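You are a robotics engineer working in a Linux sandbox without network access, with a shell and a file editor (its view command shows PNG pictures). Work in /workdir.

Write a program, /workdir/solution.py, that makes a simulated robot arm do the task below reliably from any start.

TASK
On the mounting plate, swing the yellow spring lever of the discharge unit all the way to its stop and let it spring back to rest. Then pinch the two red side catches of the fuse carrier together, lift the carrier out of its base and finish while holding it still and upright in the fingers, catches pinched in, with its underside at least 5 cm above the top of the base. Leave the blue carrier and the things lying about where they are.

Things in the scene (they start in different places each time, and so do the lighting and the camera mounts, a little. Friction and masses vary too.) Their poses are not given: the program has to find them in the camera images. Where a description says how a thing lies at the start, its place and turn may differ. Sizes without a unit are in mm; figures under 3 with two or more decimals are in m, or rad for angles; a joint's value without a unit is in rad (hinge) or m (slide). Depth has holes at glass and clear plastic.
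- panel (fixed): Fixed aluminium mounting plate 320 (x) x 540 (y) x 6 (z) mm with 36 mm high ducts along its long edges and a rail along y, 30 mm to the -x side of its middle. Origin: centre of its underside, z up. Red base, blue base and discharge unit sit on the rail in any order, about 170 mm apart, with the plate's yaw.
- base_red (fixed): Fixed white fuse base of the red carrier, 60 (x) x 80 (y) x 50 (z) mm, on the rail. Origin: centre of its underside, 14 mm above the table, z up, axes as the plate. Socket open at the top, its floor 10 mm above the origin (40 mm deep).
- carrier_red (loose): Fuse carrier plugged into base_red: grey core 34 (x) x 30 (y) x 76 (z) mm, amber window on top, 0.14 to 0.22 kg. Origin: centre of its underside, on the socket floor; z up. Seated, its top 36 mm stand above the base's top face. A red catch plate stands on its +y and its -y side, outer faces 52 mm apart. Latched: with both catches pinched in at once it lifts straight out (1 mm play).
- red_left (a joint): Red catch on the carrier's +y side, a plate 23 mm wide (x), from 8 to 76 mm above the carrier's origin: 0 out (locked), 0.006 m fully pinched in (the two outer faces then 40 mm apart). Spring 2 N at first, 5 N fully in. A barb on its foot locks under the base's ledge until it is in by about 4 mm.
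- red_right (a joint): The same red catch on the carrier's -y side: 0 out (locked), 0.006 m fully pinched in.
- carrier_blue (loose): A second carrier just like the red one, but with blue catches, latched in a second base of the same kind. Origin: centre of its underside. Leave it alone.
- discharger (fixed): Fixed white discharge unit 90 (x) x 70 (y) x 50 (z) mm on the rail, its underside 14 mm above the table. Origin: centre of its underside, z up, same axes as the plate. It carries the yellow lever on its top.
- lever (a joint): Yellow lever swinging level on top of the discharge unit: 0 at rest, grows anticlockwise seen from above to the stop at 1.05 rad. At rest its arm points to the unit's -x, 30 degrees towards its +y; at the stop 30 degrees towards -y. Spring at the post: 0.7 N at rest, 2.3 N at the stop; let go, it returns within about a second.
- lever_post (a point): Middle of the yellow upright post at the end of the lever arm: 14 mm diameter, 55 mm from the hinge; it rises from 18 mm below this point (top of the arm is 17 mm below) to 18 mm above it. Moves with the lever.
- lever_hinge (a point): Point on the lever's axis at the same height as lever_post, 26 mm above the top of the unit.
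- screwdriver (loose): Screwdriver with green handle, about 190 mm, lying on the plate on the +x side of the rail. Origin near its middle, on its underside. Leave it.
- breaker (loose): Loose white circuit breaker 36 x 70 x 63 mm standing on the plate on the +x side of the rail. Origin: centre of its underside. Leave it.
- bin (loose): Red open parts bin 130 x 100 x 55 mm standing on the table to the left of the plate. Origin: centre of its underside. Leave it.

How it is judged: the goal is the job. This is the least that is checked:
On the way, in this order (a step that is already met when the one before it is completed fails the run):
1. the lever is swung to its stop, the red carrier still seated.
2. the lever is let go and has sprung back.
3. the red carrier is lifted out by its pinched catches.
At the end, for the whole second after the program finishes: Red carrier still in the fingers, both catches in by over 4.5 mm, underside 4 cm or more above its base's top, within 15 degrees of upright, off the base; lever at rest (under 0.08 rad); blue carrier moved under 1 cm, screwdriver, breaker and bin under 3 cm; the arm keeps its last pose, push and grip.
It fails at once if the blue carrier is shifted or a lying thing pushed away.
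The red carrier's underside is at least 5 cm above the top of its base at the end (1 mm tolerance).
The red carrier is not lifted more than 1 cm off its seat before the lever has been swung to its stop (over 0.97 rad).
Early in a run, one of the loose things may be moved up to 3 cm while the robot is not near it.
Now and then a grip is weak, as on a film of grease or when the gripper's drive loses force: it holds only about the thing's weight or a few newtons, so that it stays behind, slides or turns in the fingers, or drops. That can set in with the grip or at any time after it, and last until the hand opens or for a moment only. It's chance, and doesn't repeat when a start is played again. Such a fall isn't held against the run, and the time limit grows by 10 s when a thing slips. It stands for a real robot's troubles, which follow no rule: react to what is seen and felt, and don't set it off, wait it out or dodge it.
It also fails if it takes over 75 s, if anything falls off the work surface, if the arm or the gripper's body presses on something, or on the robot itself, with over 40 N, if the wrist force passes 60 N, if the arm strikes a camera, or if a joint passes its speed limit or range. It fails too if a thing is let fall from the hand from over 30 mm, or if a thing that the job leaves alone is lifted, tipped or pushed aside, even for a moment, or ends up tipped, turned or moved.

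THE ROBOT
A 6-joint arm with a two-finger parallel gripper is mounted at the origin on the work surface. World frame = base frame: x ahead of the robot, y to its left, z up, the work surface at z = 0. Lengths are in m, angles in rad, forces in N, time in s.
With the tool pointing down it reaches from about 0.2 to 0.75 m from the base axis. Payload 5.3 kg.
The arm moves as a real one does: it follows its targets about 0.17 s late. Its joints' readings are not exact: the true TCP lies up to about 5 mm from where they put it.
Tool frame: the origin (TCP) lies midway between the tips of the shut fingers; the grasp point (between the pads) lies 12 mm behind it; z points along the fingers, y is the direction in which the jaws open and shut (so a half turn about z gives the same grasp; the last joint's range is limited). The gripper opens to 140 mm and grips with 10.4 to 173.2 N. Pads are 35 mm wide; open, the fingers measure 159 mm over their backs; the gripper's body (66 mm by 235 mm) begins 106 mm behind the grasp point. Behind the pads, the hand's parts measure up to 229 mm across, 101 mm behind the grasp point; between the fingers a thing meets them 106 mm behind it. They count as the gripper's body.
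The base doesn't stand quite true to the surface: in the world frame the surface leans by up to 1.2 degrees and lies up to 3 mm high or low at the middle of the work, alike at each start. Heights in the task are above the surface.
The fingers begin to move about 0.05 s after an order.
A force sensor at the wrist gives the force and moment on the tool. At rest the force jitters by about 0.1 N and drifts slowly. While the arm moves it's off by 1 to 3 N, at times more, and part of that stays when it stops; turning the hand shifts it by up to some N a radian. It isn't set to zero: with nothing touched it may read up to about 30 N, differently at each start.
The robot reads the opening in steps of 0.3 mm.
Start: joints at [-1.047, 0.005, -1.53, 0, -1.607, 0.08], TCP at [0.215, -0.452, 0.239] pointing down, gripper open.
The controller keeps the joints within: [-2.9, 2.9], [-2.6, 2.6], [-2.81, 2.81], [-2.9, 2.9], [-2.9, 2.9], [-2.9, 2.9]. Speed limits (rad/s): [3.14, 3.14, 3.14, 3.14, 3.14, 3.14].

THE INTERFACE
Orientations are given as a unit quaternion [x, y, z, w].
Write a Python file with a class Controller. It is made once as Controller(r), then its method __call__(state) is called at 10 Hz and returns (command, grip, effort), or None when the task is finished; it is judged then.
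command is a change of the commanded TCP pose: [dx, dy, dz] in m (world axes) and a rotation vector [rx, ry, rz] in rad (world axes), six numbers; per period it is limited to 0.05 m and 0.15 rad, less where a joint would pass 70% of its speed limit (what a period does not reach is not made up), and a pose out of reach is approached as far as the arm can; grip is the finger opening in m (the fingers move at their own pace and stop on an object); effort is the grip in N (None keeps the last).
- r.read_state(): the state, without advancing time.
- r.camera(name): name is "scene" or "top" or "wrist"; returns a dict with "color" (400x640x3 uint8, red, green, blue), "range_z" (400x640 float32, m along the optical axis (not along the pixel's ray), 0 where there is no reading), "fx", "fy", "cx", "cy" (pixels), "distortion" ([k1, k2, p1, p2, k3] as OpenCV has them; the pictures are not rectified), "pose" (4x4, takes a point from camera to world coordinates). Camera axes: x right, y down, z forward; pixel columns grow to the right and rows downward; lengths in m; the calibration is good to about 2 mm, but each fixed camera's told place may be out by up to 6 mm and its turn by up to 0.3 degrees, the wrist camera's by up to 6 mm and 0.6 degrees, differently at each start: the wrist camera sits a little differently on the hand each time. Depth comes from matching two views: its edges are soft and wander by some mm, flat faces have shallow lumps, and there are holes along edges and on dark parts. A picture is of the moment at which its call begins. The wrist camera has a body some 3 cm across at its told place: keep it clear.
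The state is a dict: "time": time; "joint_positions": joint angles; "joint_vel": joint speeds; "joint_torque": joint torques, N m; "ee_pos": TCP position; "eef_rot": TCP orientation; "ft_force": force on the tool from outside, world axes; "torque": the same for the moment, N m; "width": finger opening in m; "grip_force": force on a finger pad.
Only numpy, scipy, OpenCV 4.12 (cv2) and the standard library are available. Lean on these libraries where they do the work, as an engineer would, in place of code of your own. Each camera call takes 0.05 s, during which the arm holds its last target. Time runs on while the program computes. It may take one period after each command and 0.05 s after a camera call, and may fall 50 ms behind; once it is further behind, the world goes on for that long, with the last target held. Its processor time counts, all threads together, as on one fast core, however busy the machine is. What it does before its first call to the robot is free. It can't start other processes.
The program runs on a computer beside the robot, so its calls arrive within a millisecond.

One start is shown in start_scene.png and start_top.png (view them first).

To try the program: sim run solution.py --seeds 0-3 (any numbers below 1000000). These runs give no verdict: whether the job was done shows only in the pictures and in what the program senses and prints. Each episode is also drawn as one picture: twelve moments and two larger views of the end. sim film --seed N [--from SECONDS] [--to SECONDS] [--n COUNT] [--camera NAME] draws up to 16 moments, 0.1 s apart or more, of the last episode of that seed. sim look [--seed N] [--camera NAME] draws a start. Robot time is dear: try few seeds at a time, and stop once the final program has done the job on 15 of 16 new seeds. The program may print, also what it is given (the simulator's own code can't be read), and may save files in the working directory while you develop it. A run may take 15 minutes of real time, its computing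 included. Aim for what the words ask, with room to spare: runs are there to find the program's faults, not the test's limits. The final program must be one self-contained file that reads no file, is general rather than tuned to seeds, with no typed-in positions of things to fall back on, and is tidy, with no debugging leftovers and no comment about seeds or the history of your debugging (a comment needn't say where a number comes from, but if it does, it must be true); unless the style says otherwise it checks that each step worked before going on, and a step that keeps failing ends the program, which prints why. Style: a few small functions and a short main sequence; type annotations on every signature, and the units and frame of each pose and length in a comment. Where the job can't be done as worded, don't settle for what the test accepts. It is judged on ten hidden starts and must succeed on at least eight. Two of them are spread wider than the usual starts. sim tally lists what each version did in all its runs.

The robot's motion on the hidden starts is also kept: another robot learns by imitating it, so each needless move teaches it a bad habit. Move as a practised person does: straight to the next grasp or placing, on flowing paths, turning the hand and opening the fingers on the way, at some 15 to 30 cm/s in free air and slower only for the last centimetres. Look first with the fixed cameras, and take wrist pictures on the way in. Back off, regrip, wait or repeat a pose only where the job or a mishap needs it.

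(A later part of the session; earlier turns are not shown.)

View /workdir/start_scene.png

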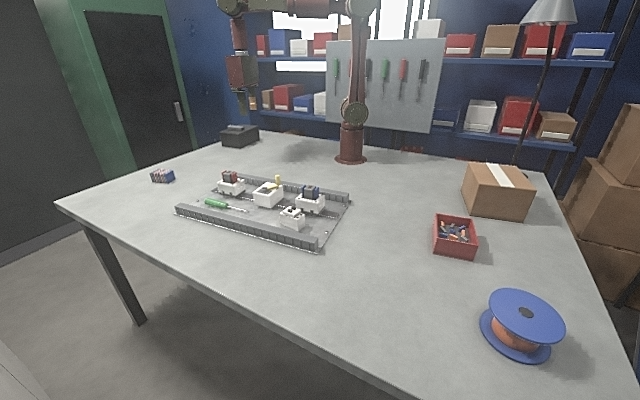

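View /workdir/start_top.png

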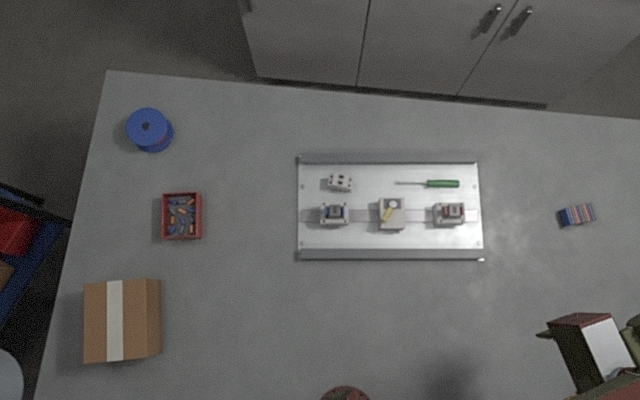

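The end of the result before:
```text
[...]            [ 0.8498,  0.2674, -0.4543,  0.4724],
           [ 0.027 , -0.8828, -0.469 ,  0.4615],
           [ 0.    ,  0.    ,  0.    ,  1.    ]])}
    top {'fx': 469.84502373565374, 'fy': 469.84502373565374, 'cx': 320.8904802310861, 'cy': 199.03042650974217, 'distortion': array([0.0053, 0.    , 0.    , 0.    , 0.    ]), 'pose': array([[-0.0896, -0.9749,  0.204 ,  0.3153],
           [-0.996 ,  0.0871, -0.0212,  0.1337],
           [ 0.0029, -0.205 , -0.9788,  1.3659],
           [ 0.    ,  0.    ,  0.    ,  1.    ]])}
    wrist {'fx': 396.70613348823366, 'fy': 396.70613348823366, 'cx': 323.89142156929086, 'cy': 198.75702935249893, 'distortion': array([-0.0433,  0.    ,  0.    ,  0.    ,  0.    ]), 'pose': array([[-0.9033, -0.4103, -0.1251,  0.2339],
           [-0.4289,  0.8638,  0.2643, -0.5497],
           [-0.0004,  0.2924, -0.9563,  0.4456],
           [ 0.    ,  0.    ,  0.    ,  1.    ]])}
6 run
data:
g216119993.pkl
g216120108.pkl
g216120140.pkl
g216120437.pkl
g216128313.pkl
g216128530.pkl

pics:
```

```bash
cd /workdir; cat > v1.py <<'E'
import numpy as np, pickle, glob, cv2
from scipy.spatial.transform import Rotation as R
np.set_printoptions(precision=4, suppress=True)
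rows=[]
for f in sorted(glob.glob('data/g*.pkl')):
    d=pickle.load(open(f,'rb'))
    c=d['top']; im=c['color'][110:300,240:560,::-1]
    z=c['range_z']; v,u=np.mgrid[:400,:640]
    P=np.stack([(u-c['cx'])/c['fx']*z,(v-c['cy'])/c['fy']*z,z],-1)@c['pose'][:3,:3].T+c['pose'][:3,3]
    h=cv2.applyColorMap(np.clip((P[...,2]+.01)/.13*255,0,255).astype('u1'),cv2.COLORMAP_TURBO); h[z==0]=0
    rows.append(cv2.resize(np.hstack([im,h[110:300,240:560]]),None,fx=2,fy=2,interpolation=cv2.INTER_CUBIC))
cv2.imwrite('pics/a.png',np.vstack(rows[:3]));cv2.imwrite('pics/b.png',np.vstack(rows[3:]))
st=d['st'];T=np.eye(4);T[:3,:3]=R.from_quat(st['eef_rot']).as_matrix();T[:3,3]=st['ee_pos']
print(T,np.linalg.inv(T)@d['wrist']['pose'])
cv2.imwrite('pics/w.png',cv2.resize(d['wrist']['color'][...,::-1],None,fx=2,fy=2))
E
python3 v1.py
```

View /workdir/pics/a.png

View /workdir/pics/b.png

View /workdir/pics/w.png

```text
[[ 0.4294 -0.9031 -0.0003  0.2146]
 [-0.9031 -0.4294  0.0009 -0.4513]
 [-0.0009 -0.0001 -1.      0.238 ]
 [ 0.      0.      0.      1.    ]] [[-0.0005 -0.9566 -0.2915  0.0969]
 [ 1.     -0.0004 -0.0004  0.0248]
 [ 0.0003 -0.2915  0.9566 -0.2077]
 [ 0.      0.      0.      1.    ]]
```

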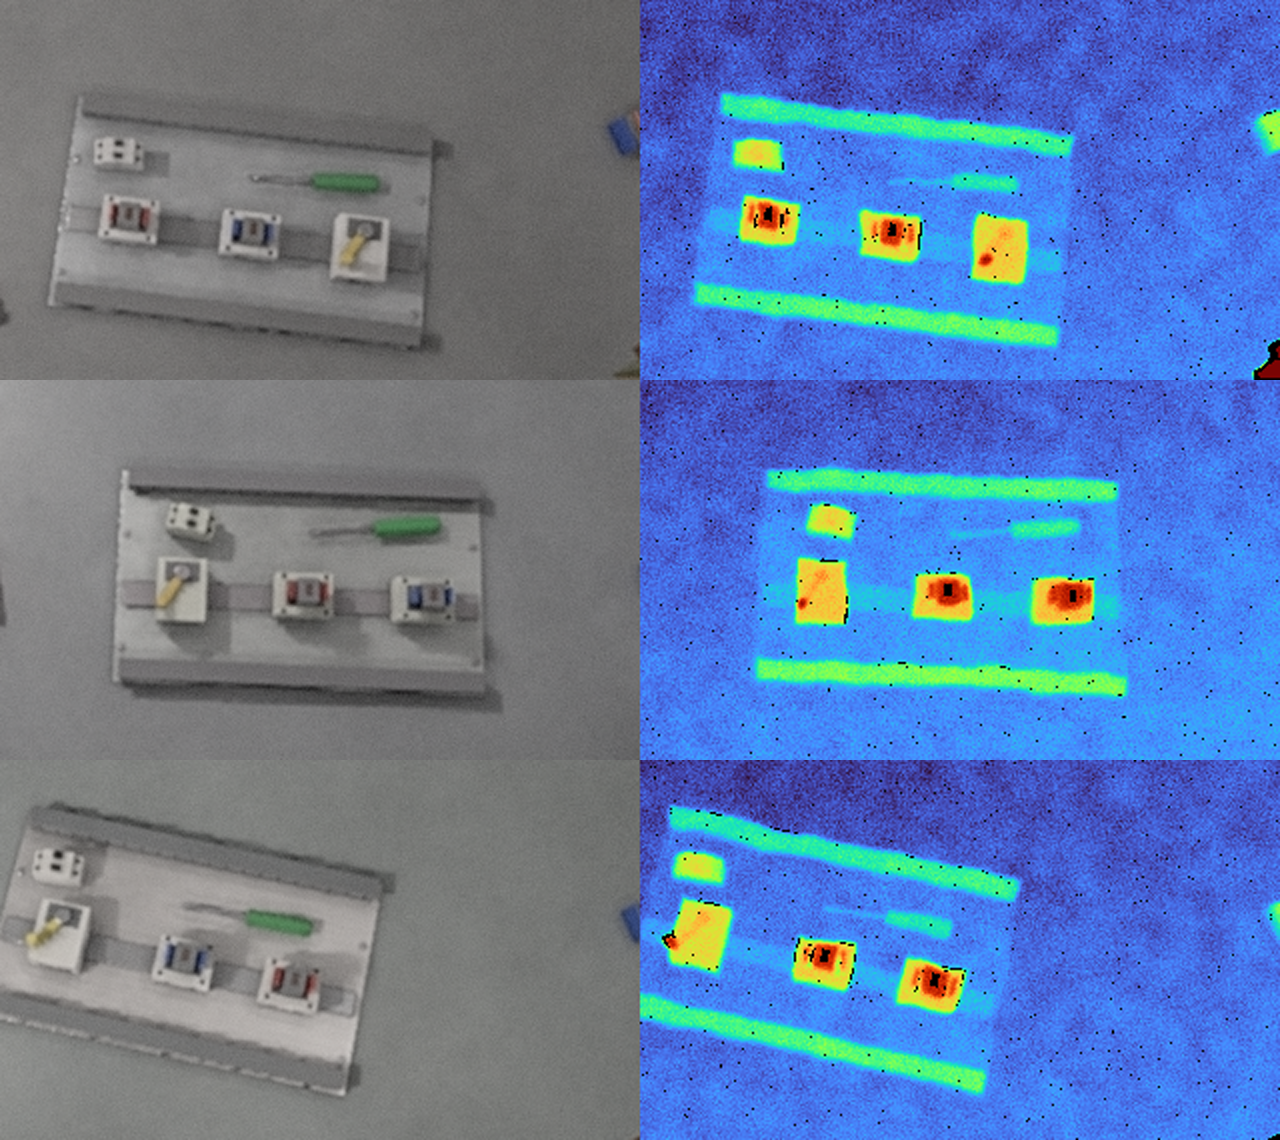

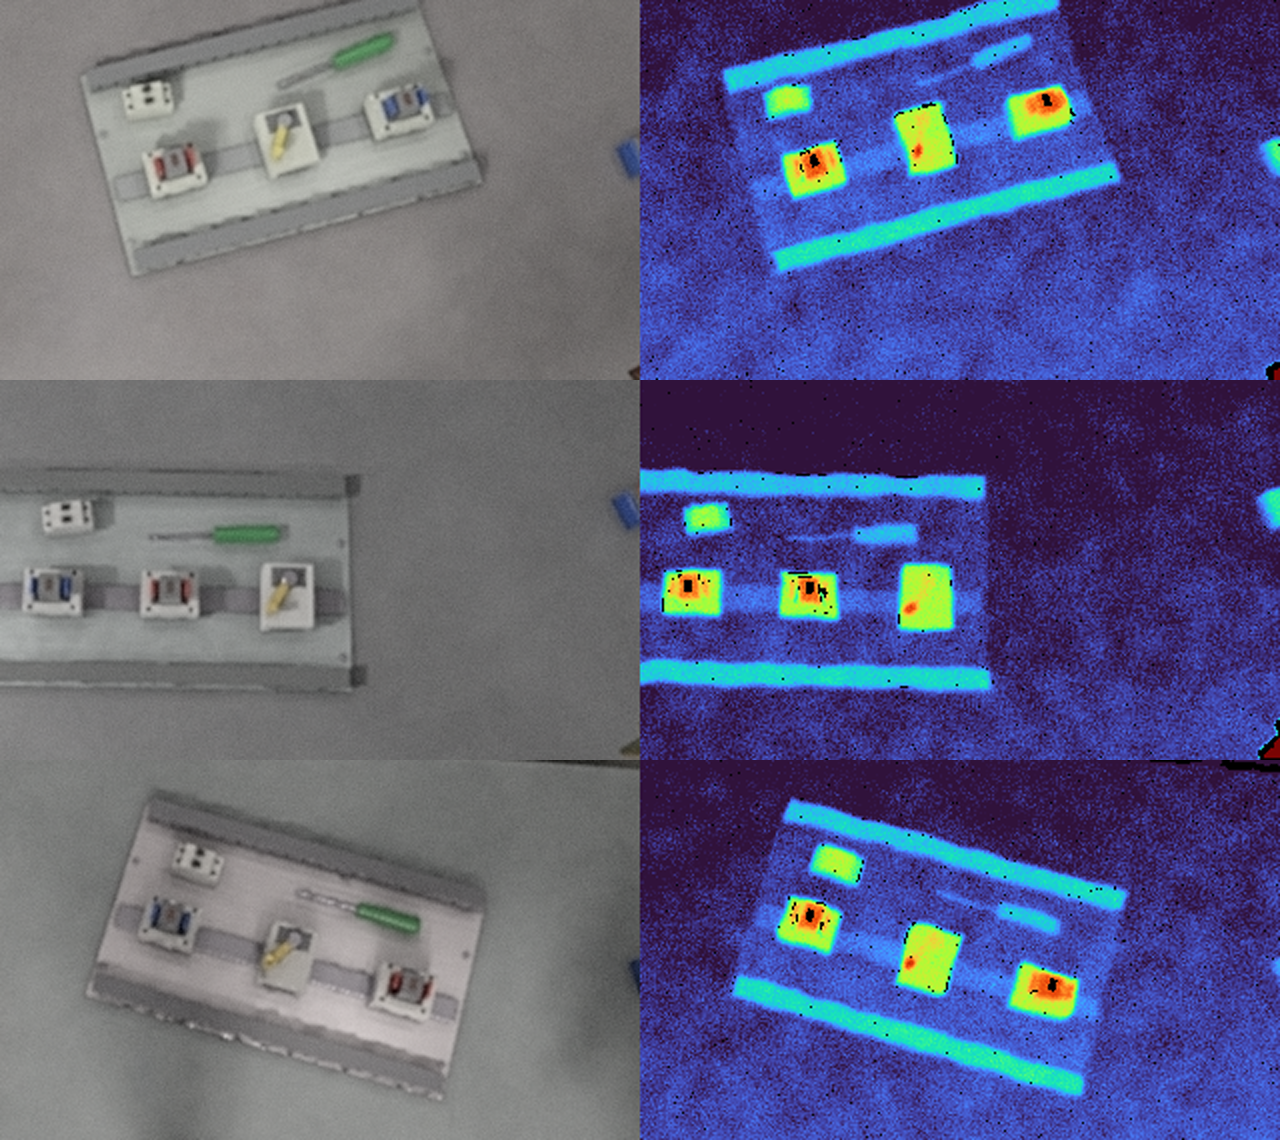

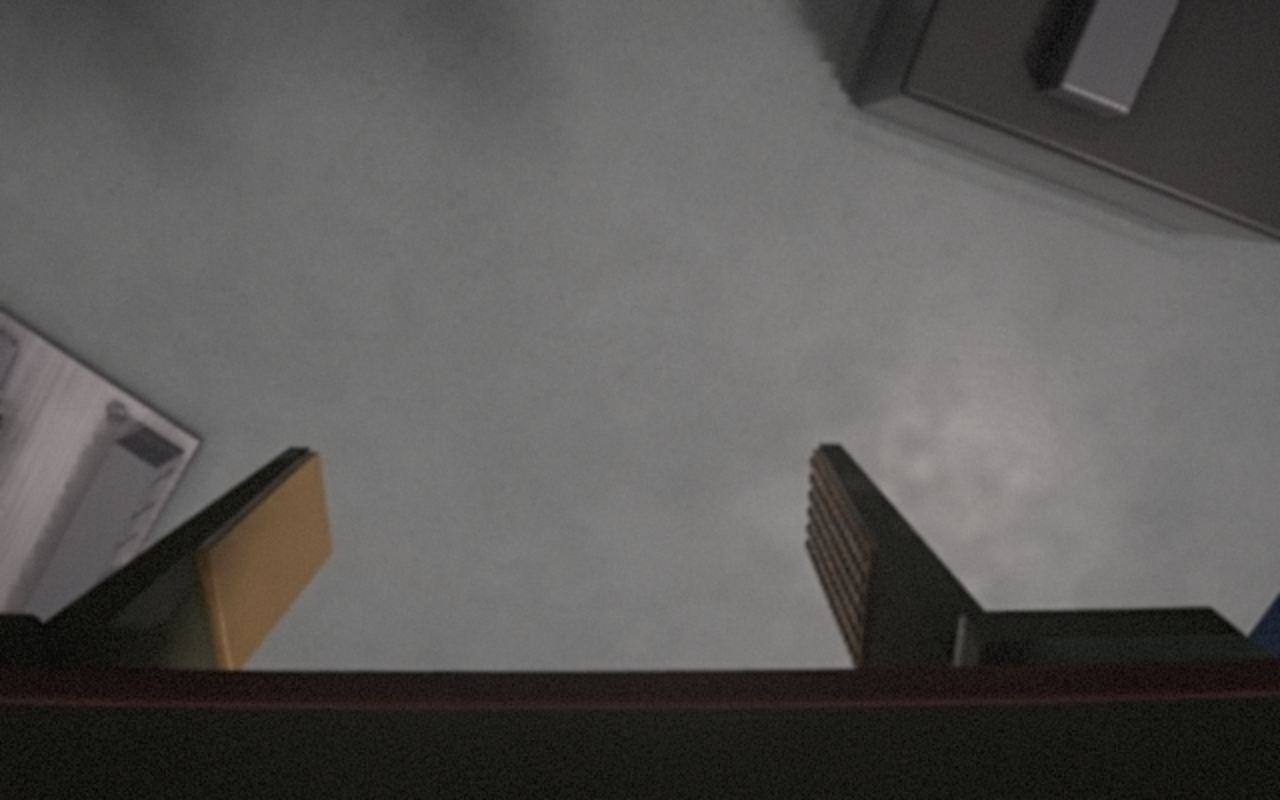

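```bash
cd /workdir; cat > v2.py <<'E'
import numpy as np, pickle, glob, cv2, time
np.set_printoptions(precision=4, suppress=True)
def cloud(c):
    z=c['range_z']; v,u=np.mgrid[:400,:640]
    x=(u-c['cx'])/c['fx'];y=(v-c['cy'])/c['fy'];k=c['distortion'][0]
    s=1
    for _ in range(3): s=1/(1+k*(x*x+y*y)*s*s)
    P=np.stack([x*s*z,y*s*z,z],-1)@c['pose'][:3,:3].T+c['pose'][:3,3];P[z==0]=np.nan
    return P
def coarse(c,verbose=False):
    P=cloud(c);Q=P[::4,::4].reshape(-1,3);Q=Q[(abs(Q[:,2])<.03)&(np.hypot(Q[:,0],Q[:,1])<.9)]
    A=np.c_[Q[:,:2],np.ones(len(Q))];m=np.ones(len(Q),bool)
    for t in(.01,.006,.004,.004):
        p=np.linalg.lstsq(A[m],Q[m,2],rcond=None)[0];m=abs(A@p-Q[:,2])<t
    H=P[...,2]-P[...,:2]@p[:2]-p[2]
    n,lab,stt,_=cv2.connectedComponentsWithStats(((H>.05)&(H<.13)).astype('u1'))
    C=c['color'].astype(float);r,g,b=C.transpose(2,0,1);tot=r+g+b+1
    out=[]
    if verbose:print('plane',p)
    for i in range(1,n):
        if stt[i,4]<150:continue
        m=lab==i;rect=cv2.minAreaRect(P[m][:,:2].astype('f4'))
        yel=(np.minimum(r,g)-b)[m]/tot[m];red=(r-np.maximum(g,b))[m]/tot[m];blu=(b-np.maximum(g,r))[m]/tot[m]
        out.append((np.array(rect[0]),sorted(rect[1]),np.percentile(yel,95),np.percentile(red,95)))
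        if verbose:print(stt[i,4],np.array(rect[0]),np.array(rect[1]),round(rect[2],1),'h',np.percentile(H[m],[30,90]),'yrb',np.array([np.percentile(a,95) for a in(yel,red,blu)]))
    return out,p
if __name__=='__main__':
  for f in sorted(glob.glob('data/g*.pkl')):
    coarse(pickle.load(open(f,'rb'))['top'],True)
E
python3 v2.py
```

```text
plane [-0.0161 -0.0038  0.015 ]
1233 [0.7604 0.6641] [0.1183 0.1172] 8.2 h [0.0638 0.0696] yrb [-0.1011 -0.1011  0.1429]
223 [0.6462 0.1648] [0.0639 0.0364] 79.3 h [0.0556 0.0675] yrb [ 0.0087  0.0123 -0.008 ]
495 [0.5438 0.1562] [0.0779 0.0621] 76.3 h [0.0623 0.0956] yrb [ 0.0073  0.1139 -0.009 ]
540 [ 0.5083 -0.0122] [0.0808 0.0617] 79.5 h [0.0607 0.0944] yrb [0.0066 0.0126 0.0963]
743 [ 0.4776 -0.1661] [0.0724 0.0891] 80.3 h [0.0612 0.0714] yrb [ 0.101   0.0379 -0.01  ]
5651 [0.2085 0.6336] [0.2082 0.1925] 11.7 h [0.1178 0.1234] yrb [ 0.0891  0.1024 -0.017 ]
188 [ 0.0213 -0.6304] [0.0372 0.0624] 9.2 h [0.0863 0.0952] yrb [ 0.0173  0.0623 -0.0102]
plane [-0.0189 -0.0079  0.0198]
1194 [0.7541 0.6551] [0.1178 0.1147] 56.0 h [0.0638 0.0695] yrb [-0.0284 -0.0284  0.0725]
202 [0.6383 0.0917] [0.0559 0.0355] 85.3 h [0.0566 0.0651] yrb [ 0.0295  0.0058 -0.0156]
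689 [0.533  0.0968] [0.087  0.0707] 3.9 h [0.0623 0.0721] yrb [ 0.0967  0.0409 -0.0094]
526 [ 0.5403 -0.075 ] [0.0616 0.0797] 2.5 h [0.0621 0.0966] yrb [ 0.0185  0.1485 -0.0125]
571 [ 0.5469 -0.246 ] [0.0623 0.0839] 2.4 h [0.0625 0.0966] yrb [0.0158 0.0112 0.0978]
5591 [0.1985 0.6256] [0.21   0.1916] 11.5 h [0.1169 0.1228] yrb [ 0.0861  0.0969 -0.0154]
plane [-0.0186 -0.0028  0.0166]
1247 [0.76   0.6619] [0.118  0.1146] 28.5 h [0.0637 0.0694] yrb [-0.1786 -0.1786  0.2082]
192 [0.7089 0.2492] [0.0578 0.0348] 80.4 h [0.0566 0.0652] yrb [ 0.0195  0.013  -0.014 ]
753 [0.607  0.2474] [0.0715 0.0912] 75.7 h [0.0613 0.0725] yrb [ 0.0999  0.0231 -0.0064]
525 [0.5623 0.0731] [0.0784 0.0655] 82.1 h [0.0617 0.0959] yrb [0.0084 0.0085 0.0844]
565 [ 0.5255 -0.0759] [0.082  0.0622] 73.5 h [0.0623 0.0981] yrb [ 0.0108  0.1598 -0.0092]
6055 [0.2073 0.6359] [0.2107 0.1965] 11.6 h [0.1167 0.1224] yrb [ 0.0914  0.1123 -0.0161]
plane [-0.0186  0.0005  0.0083]
1215 [0.749  0.6725] [0.1195 0.1166] 12.4 h [0.0634 0.0695] yrb [-0.1832 -0.1832  0.2016]
165 [0.7188 0.1351] [0.0359 0.0548] 7.1 h [0.0563 0.065 ] yrb [ 0.0323 -0.0017 -0.0192]
510 [ 0.6862 -0.2347] [0.0587 0.0858] 11.5 h [0.0627 0.0964] yrb [0.0167 0.0053 0.1055]
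672 [ 0.6491 -0.0639] [0.0953 0.0688] 13.2 h [0.0609 0.073 ] yrb [ 0.1069  0.0132 -0.0083]
511 [0.6095 0.1005] [0.0615 0.0804] 12.6 h [0.0622 0.0948] yrb [ 0.0217  0.1429 -0.01  ]
5721 [0.1926 0.6455] [0.2122 0.1988] 11.8 h [0.1175 0.1234] yrb [ 0.0817  0.1111 -0.0202]
plane [-0.0186 -0.0034  0.0021]
1256 [0.7568 0.6663] [0.1206 0.1199] 59.3 h [0.0638 0.0697] yrb [-0.1941 -0.1941  0.2107]
171 [0.666  0.2399] [0.0545 0.0335] 89.0 h [0.0569 0.0661] yrb [ 0.0117  0.0063 -0.006 ]
753 [ 0.5192 -0.0643] [0.0721 0.0908] 82.9 h [0.0615 0.0742] yrb [ 0.0958  0.0329 -0.0023]
530 [0.5566 0.2665] [0.0772 0.0628] 85.5 h [0.0623 0.0949] yrb [0.0059 0.0056 0.1116]
490 [0.5377 0.0998] [0.0801 0.0614] 81.5 h [0.0614 0.0961] yrb [ 0.0083  0.129  -0.0044]
5732 [0.1992 0.6392] [0.2143 0.1989] 11.0 h [0.118  0.1241] yrb [ 0.0966  0.0938 -0.0223]
171 [ 0.0087 -0.635 ] [0.0448 0.0378] 10.5 h [0.0818 0.0962] yrb [ 0.0244  0.1323 -0.0077]
plane [-0.0194 -0.0047  0.0071]
1074 [ 1.293  -0.6026] [0.4962 0.0221] 89.3 h [0.0595 0.0893] yrb [ 0.0209  0.0099 -0.0237]
1119 [0.7519 0.6617] [0.1203 0.1148] 36.9 h [0.0637 0.07  ] yrb [-0.1771 -0.1771  0.1935]
236 [0.7179 0.0771] [0.0621 0.039 ] 71.4 h [0.0575 0.0674] yrb [ 0.0156  0.015  -0.0141]
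494 [0.6217 0.1137] [0.0784 0.0642] 76.0 h [0.061  0.0966] yrb [0.0074 0.0156 0.0896]
718 [ 0.5832 -0.0612] [0.0721 0.0918] 76.4 h [0.0606 0.073 ] yrb [ 0.0936  0.0369 -0.0076]
571 [ 0.5449 -0.2308] [0.0847 0.0633] 75.6 h [0.0625 0.0959] yrb [ 0.011   0.1845 -0.012 ]
5591 [0.1982 0.6335] [0.2173 0.1938] 13.6 h [0.1181 0.124 ] yrb [ 0.0785  0.0833 -0.0161]
```

```bash
cd /workdir; cat > ex1.py <<'E'
import numpy as np, pickle, time, cv2
from scipy.spatial.transform import Rotation as R
np.set_printoptions(precision=4, suppress=True,linewidth=200)
E
sed -n '/^def cloud/,/return out,p/p' v2.py >> ex1.py
cat >> ex1.py <<'E'
class Controller:
    def __init__(s, r):
        s.r=r;s.g=s.main();s.log=[];s.pics=[]
    def __call__(s, st):
        s.st=st;s.log.append((st,getattr(s,'p',None)))
        o=next(s.g,None)
        if o is None: pickle.dump((s.log,s.pics),open('/workdir/data/e%d.pkl'%(time.time()*1000%1e9),'wb'))
        return o
    def move(s,p,rot,w,T,snap=False):
        p0,r0=s.p,s.R;n=int(T*10);rv=(rot*r0.inv()).as_rotvec()
        for i in range(1,n+1):
            t=i/n;u=t**3*(10-15*t+6*t*t)
            pn=p0+(p-p0)*u;rn=R.from_rotvec(rv*u)*r0
            c=np.r_[pn-s.p,(rn*s.R.inv()).as_rotvec()];s.p,s.R=pn,rn
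            if snap and i==int(n*.7): s.snap()
            yield c,w,30
    def snap(s):
        st=s.r.read_state();s.pics.append((st,s.r.camera('wrist')))
    def wait(s,n,w):
        for _ in range(n): yield np.zeros(6),w,30
    def main(s):
        s.p=s.st['ee_pos'].copy();s.R=R.from_quat(s.st['eef_rot'])
        o,pl=coarse(s.r.camera('top'))
        o=[b for b in o if .05<b[1][0]<.08 and .07<b[1][1]<.1]
        lev=max(o,key=lambda b:b[2])[0];red=max(o,key=lambda b:b[3])[0]
        d=red-lev;d/=np.linalg.norm(d);d*=np.sign(d[1]);y=np.r_[d,d@pl[:2]];z=np.r_[-pl[:2],1];z/=np.linalg.norm(z);y/=np.linalg.norm(y);x=np.cross(y,z)
        rot=R.from_matrix(np.c_[x,-y,-z])
        L=np.r_[lev,lev@pl[:2]+pl[2]];C=np.r_[red,red@pl[:2]+pl[2]]
        s.snap()
        yield from s.move(L-.025*x+.19*z,rot,.075,2.5,True);yield from s.wait(4,.075);s.snap()
        yield from s.move(L-.025*x+.135*z,rot,.075,.8,True);yield from s.wait(4,.075);s.snap()
        yield from s.wait(12,0);s.snap()
        yield from s.move(C+.15*z,rot,.075,1.6,True);yield from s.wait(4,.075);s.snap()
        yield from s.move(C+.12*z,rot,.075,.6);yield from s.wait(4,.075);s.snap()
E
sim run ex1.py --seeds 0-1; cat > v3.py <<'E'
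import numpy as np, pickle, glob, cv2,sys
np.set_printoptions(precision=4, suppress=True,linewidth=200)
from v2 import cloud
for j,f in enumerate(sorted(glob.glob('data/e*.pkl'))):
    log,pics=pickle.load(open(f,'rb'));rows=[]
    for st,c in pics[2:]:
        P=cloud(c)
        h=cv2.applyColorMap(np.clip(np.nan_to_num(P[...,2])/.22*255,0,255).astype('u1'),cv2.COLORMAP_TURBO); h[c['range_z']==0]=0
        rows.append(np.hstack([c['color'][...,::-1],h]))
    cv2.imwrite('pics/e%d.png'%j,np.vstack([rows[i] for i in (0,2,3,6)]))
    if j==0:
      for st,p in log: print('%.2f'%st['time'],st['ee_pos'],p,st['ft_force'],round(st['width'],4),round(st['grip_force'],2))
    print(log[-1][0]['joint_positions'])
E
python3 v3.py
```

View /workdir/pics/e0.png

```text
seed 0: ran (10.1 s)
  peaks (forces smoothed over 0.04 s; joint_speed as a share of its limit): {'wrist_N': 3.68, 'joint_speed': 0.39}
seed 1: ran (10.1 s)
  peaks (forces smoothed over 0.04 s; joint_speed as a share of its limit): {'wrist_N': 3.09, 'joint_speed': 0.26}
seed 0 drawn, picture: /workdir/pics/film_8_0.png
seed 1 drawn, picture: /workdir/pics/film_8_1.png
2 run
0.00 [ 0.2146 -0.4513  0.2381] None [  8.7732  17.1617 -28.765 ] 0.1402 0.0
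0.20 [ 0.2146 -0.4513  0.238 ] [ 0.2149 -0.4509  0.238 ] [  8.5849  17.1381 -29.0665] 0.1338 0.0
0.30 [ 0.2146 -0.4513  0.238 ] [ 0.2163 -0.4481  0.2379] [  8.6828  17.1902 -28.9211] 0.1079 0.0
0.40 [ 0.2156 -0.4508  0.2387] [ 0.22   -0.4411  0.2374] [  8.0221  16.5999 -28.3108] 0.0816 0.0
0.50 [ 0.2186 -0.4461  0.2392] [ 0.2264 -0.4287  0.2367] [  8.065   15.9836 -28.3895] 0.0758 0.0
0.60 [ 0.2235 -0.4356  0.2383] [ 0.2362 -0.4102  0.2356] [  7.3282  15.785  -28.8635] 0.075 0.0
0.70 [ 0.2316 -0.4196  0.2371] [ 0.2493 -0.385   0.234 ] [  6.9174  15.8889 -28.8378] 0.075 0.0
0.80 [ 0.243  -0.3981  0.2359] [ 0.2658 -0.3535  0.2321] [  7.0009  16.1065 -29.2413] 0.075 0.0
0.90 [ 0.2581 -0.3706  0.2344] [ 0.2855 -0.3159  0.2299] [  6.7759  15.2464 -29.0328] 0.075 0.0
1.00 [ 0.2767 -0.3373  0.2326] [ 0.308  -0.273   0.2273] [  7.5261  16.2127 -29.5443] 0.075 0.0
1.10 [ 0.2982 -0.2987  0.2303] [ 0.3327 -0.2257  0.2244] [  7.5538  16.4662 -29.092 ] 0.075 0.0
1.20 [ 0.3209 -0.2566  0.2278] [ 0.3592 -0.1751  0.2213] [  8.5284  18.0157 -29.3042] 0.075 0.0
1.30 [ 0.3432 -0.213   0.2252] [ 0.3867 -0.1225  0.2181] [  5.9277  16.8796 -29.1185] 0.075 0.0
1.40 [ 0.365  -0.1689  0.2231] [ 0.4146 -0.0693  0.2149] [  6.9944  18.7362 -30.7527] 0.075 0.0
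1.50 [ 0.3857 -0.1249  0.2199] [ 0.4421 -0.0167  0.2117] [  6.3127  18.4055 -29.581 ] 0.075 0.0
1.60 [ 0.4073 -0.0814  0.2168] [0.4686 0.0338 0.2087] [  6.1862  18.1438 -28.5136] 0.075 0.0
1.70 [ 0.4301 -0.0381  0.2146] [0.4934 0.0811 0.2058] [  5.9752  17.0318 -28.9561] 0.075 0.0
1.85 [0.4592 0.0186 0.2115] [0.5158 0.1241 0.2032] [  5.568   16.0106 -29.4731] 0.075 0.0
1.95 [0.4773 0.053  0.2099] [0.5355 0.1616 0.2009] [  6.6623  16.2289 -29.3626] 0.075 0.0
2.05 [0.4968 0.0892 0.2082] [0.552  0.1932 0.199 ] [  7.0897  17.3789 -28.6462] 0.075 0.0
2.15 [0.5147 0.1229 0.2064] [0.5652 0.2183 0.1975] [  4.9875  18.2563 -29.426 ] 0.075 0.0
2.25 [0.5305 0.1521 0.2046] [0.5749 0.2369 0.1964] [  6.0473  17.6667 -28.1134] 0.075 0.0
2.35 [0.5438 0.1755 0.2031] [0.5814 0.2493 0.1956] [  5.7182  17.7159 -29.235 ] 0.075 0.0
2.45 [0.5535 0.1927 0.202 ] [0.585  0.2563 0.1952] [  5.63    18.3113 -29.1152] 0.075 0.0
2.55 [0.5586 0.2034 0.2012] [0.5865 0.2591 0.195 ] [  5.1076  17.2397 -28.8404] 0.075 0.0
2.65 [0.5617 0.2093 0.2003] [0.5867 0.2595 0.195 ] [  5.6013  16.5999 -28.8461] 0.075 0.0
2.75 [0.5629 0.2126 0.1994] [0.5867 0.2595 0.195 ] [  4.8565  16.8601 -29.2346] 0.075 0.0
2.85 [0.5634 0.2137 0.1988] [0.5867 0.2595 0.195 ] [  4.7154  16.0508 -28.8048] 0.075 0.0
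2.95 [0.5636 0.2141 0.1984] [0.5867 0.2595 0.195 ] [  4.8388  16.2195 -28.8369] 0.075 0.0
3.05 [0.5636 0.2144 0.1982] [0.5867 0.2595 0.195 ] [  4.8693  16.0804 -28.9462] 0.075 0.0
3.20 [0.5636 0.2145 0.1981] [0.5867 0.2595 0.1941] [  4.7647  16.0197 -28.8977] 0.075 0.0
3.30 [0.5635 0.2146 0.198 ] [0.5866 0.2595 0.1893] [  4.8798  16.1384 -28.98  ] 0.075 0.0
3.40 [0.5632 0.2145 0.1974] [0.5865 0.2594 0.1799] [  3.9897  15.7145 -26.2025] 0.075 0.0
3.50 [0.5637 0.2148 0.1905] [0.5862 0.2594 0.1675] [  5.2059  16.6319 -28.3078] 0.075 0.0
3.65 [0.5631 0.2147 0.1755] [0.586  0.2594 0.1552] [  4.3226  16.105  -28.9758] 0.075 0.0
3.75 [0.563  0.2146 0.1654] [0.5858 0.2593 0.1457] [  4.7813  16.3008 -29.0358] 0.075 0.0
3.85 [0.5626 0.2145 0.1554] [0.5857 0.2593 0.1409] [  5.0656  16.0794 -29.3263] 0.075 0.0
3.95 [0.5624 0.2144 0.1483] [0.5857 0.2593 0.14  ] [  4.6394  16.4831 -29.8543] 0.075 0.0
4.05 [0.5624 0.2144 0.1448] [0.5857 0.2593 0.14  ] [  4.7208  16.2739 -29.3398] 0.075 0.0
4.15 [0.5625 0.2145 0.1438] [0.5857 0.2593 0.14  ] [  4.6077  16.388  -28.8465] 0.075 0.0
4.25 [0.5626 0.2145 0.1435] [0.5857 0.2593 0.14  ] [  4.8235  16.3509 -28.744 ] 0.075 0.0
4.35 [0.5626 0.2146 0.1433] [0.5857 0.2593 0.14  ] [  4.8     16.2109 -28.7428] 0.075 0.0
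4.50 [0.5626 0.2145 0.1432] [0.5857 0.2593 0.14  ] [  4.8924  16.3283 -28.7691] 0.0684 0.0
4.60 [0.5626 0.2145 0.1432] [0.5857 0.2593 0.14  ] [  4.8638  16.4031 -28.8721] 0.0424 0.0
4.70 [0.5625 0.2145 0.1432] [0.5857 0.2593 0.14  ] [  4.6957  16.4371 -28.7837] 0.013 0.0
4.80 [0.5625 0.2146 0.1432] [0.5857 0.2593 0.14  ] [  4.8625  16.3924 -28.89  ] 0.0016 0.0
4.90 [0.5625 0.2145 0.1432] [0.5857 0.2593 0.14  ] [  4.836   16.4001 -28.8733] 0.0005 0.0
5.00 [0.5625 0.2145 0.1432] [0.5857 0.2593 0.14  ] [  4.6901  16.3765 -28.7273] 0.0005 0.0
5.10 [0.5625 0.2145 0.1432] [0.5857 0.2593 0.14  ] [  4.7637  16.2648 -28.8653] 0.0005 0.0
5.20 [0.5625 0.2145 0.1432] [0.5857 0.2593 0.14  ] [  4.6436  16.3408 -28.9623] 0.0005 0.0
5.30 [0.5625 0.2146 0.1432] [0.5857 0.2593 0.14  ] [  4.8314  16.4284 -28.9231] 0.0005 0.0
5.40 [0.5625 0.2145 0.1432] [0.5857 0.2593 0.14  ] [  4.6861  16.4184 -28.9024] 0.0005 0.0
5.50 [0.5625 0.2145 0.1432] [0.5857 0.2593 0.14  ] [  4.6447  16.2916 -28.9734] 0.0005 0.0
5.60 [0.5624 0.2147 0.1432] [0.5857 0.2593 0.14  ] [  4.5383  16.2818 -28.7901] 0.0005 0.0
5.75 [0.5623 0.215  0.1431] [0.5856 0.2586 0.1401] [  4.7297  16.2866 -28.9421] 0.0069 0.0
5.85 [0.5619 0.2149 0.1427] [0.5848 0.254  0.1403] [  4.8118  16.1833 -28.5441] 0.0329 0.0
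5.95 [0.5601 0.2132 0.1403] [0.5829 0.2431 0.1409] [  5.8103  17.8583 -28.4401] 0.0623 0.0
6.05 [0.5584 0.2057 0.1387] [0.5798 0.2248 0.1418] [  4.8913  17.924  -29.4173] 0.0734 0.0
6.15 [0.5564 0.1911 0.1403] [0.5754 0.1993 0.1431] [  4.7509  18.1035 -28.5326] 0.0747 0.0
6.25 [0.5535 0.1696 0.1429] [0.5699 0.1676 0.1447] [  4.2229  17.2564 -28.3488] 0.075 0.0
6.35 [0.5493 0.1421 0.145 ] [0.5636 0.1313 0.1466] [  4.4649  17.106  -28.0075] 0.075 0.0
6.45 [0.5441 0.1094 0.1469] [0.557  0.0927 0.1485] [  4.7573  17.4323 -29.0957] 0.075 0.0
6.55 [0.5381 0.0735 0.1488] [0.5503 0.054  0.1505] [  3.3894  15.4368 -29.1256] 0.075 0.0
6.65 [0.5322 0.0363 0.1508] [0.544  0.0178 0.1524] [  5.6102  15.6968 -28.9204] 0.075 0.0
6.80 [ 0.5249 -0.011   0.1533] [ 0.5386 -0.014   0.154 ] [  4.3126  16.1089 -28.9983] 0.075 0.0
6.90 [ 0.521  -0.0373  0.1545] [ 0.5342 -0.0395  0.1553] [  4.126   16.007  -27.2783] 0.075 0.0
7.00 [ 0.5174 -0.0634  0.1558] [ 0.531  -0.0577  0.1562] [  4.6142  15.4134 -28.438 ] 0.075 0.0
7.10 [ 0.5143 -0.0855  0.1569] [ 0.5291 -0.0686  0.1568] [  4.7943  15.1401 -27.917 ] 0.075 0.0
7.20 [ 0.5112 -0.101   0.1572] [ 0.5284 -0.0732  0.157 ] [  4.5154  15.1204 -28.7662] 0.075 0.0
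7.30 [ 0.5073 -0.1108  0.1574] [ 0.5282 -0.074   0.1571] [  4.3787  14.935  -29.0416] 0.075 0.0
7.40 [ 0.5053 -0.1153  0.1577] [ 0.5282 -0.074   0.1571] [  4.5544  15.704  -28.3764] 0.075 0.0
7.50 [ 0.5043 -0.1169  0.1579] [ 0.5282 -0.074   0.1571] [  4.8096  15.9452 -28.8051] 0.075 0.0
7.60 [ 0.5039 -0.1176  0.1581] [ 0.5282 -0.074   0.1571] [  4.8706  16.2489 -28.8776] 0.075 0.0
7.70 [ 0.5037 -0.1178  0.1583] [ 0.5282 -0.074   0.1571] [  4.9226  16.3346 -29.3848] 0.075 0.0
7.85 [ 0.5044 -0.1183  0.1592] [ 0.5282 -0.074   0.156 ] [  5.0367  16.2731 -28.7699] 0.075 0.0
7.95 [ 0.5045 -0.1184  0.1593] [ 0.5281 -0.074   0.1508] [  5.05    16.4073 -28.8046] 0.075 0.0
8.05 [ 0.5045 -0.1186  0.1591] [ 0.5279 -0.074   0.1421] [  3.7921  16.7661 -26.6675] 0.075 0.0
8.15 [ 0.5059 -0.1189  0.1541] [ 0.5278 -0.074   0.1334] [  4.5336  15.947  -28.2594] 0.075 0.0
8.25 [ 0.5059 -0.1189  0.1468] [ 0.5277 -0.0741  0.1281] [  4.8281  15.7605 -28.9565] 0.075 0.0
8.35 [ 0.5055 -0.1189  0.1398] [ 0.5277 -0.0741  0.1271] [  4.2539  15.5687 -28.8302] 0.075 0.0
8.45 [ 0.5049 -0.1189  0.135 ] [ 0.5277 -0.0741  0.1271] [  4.3517  16.2424 -28.956 ] 0.075 0.0
8.55 [ 0.5047 -0.1188  0.1326] [ 0.5277 -0.0741  0.1271] [  4.7608  16.1834 -29.1289] 0.075 0.0
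8.65 [ 0.5046 -0.1188  0.1314] [ 0.5277 -0.0741  0.1271] [  4.7962  15.7883 -29.0974] 0.075 0.0
8.75 [ 0.5046 -0.1188  0.1308] [ 0.5277 -0.0741  0.1271] [  4.8326  16.2387 -28.8605] 0.075 0.0
[-0.1491  0.0878 -1.6627 -0.0059 -1.4072  0.0975]
[ 0.2251  0.3501 -1.38    0.0049 -1.4285 -0.0094]
```

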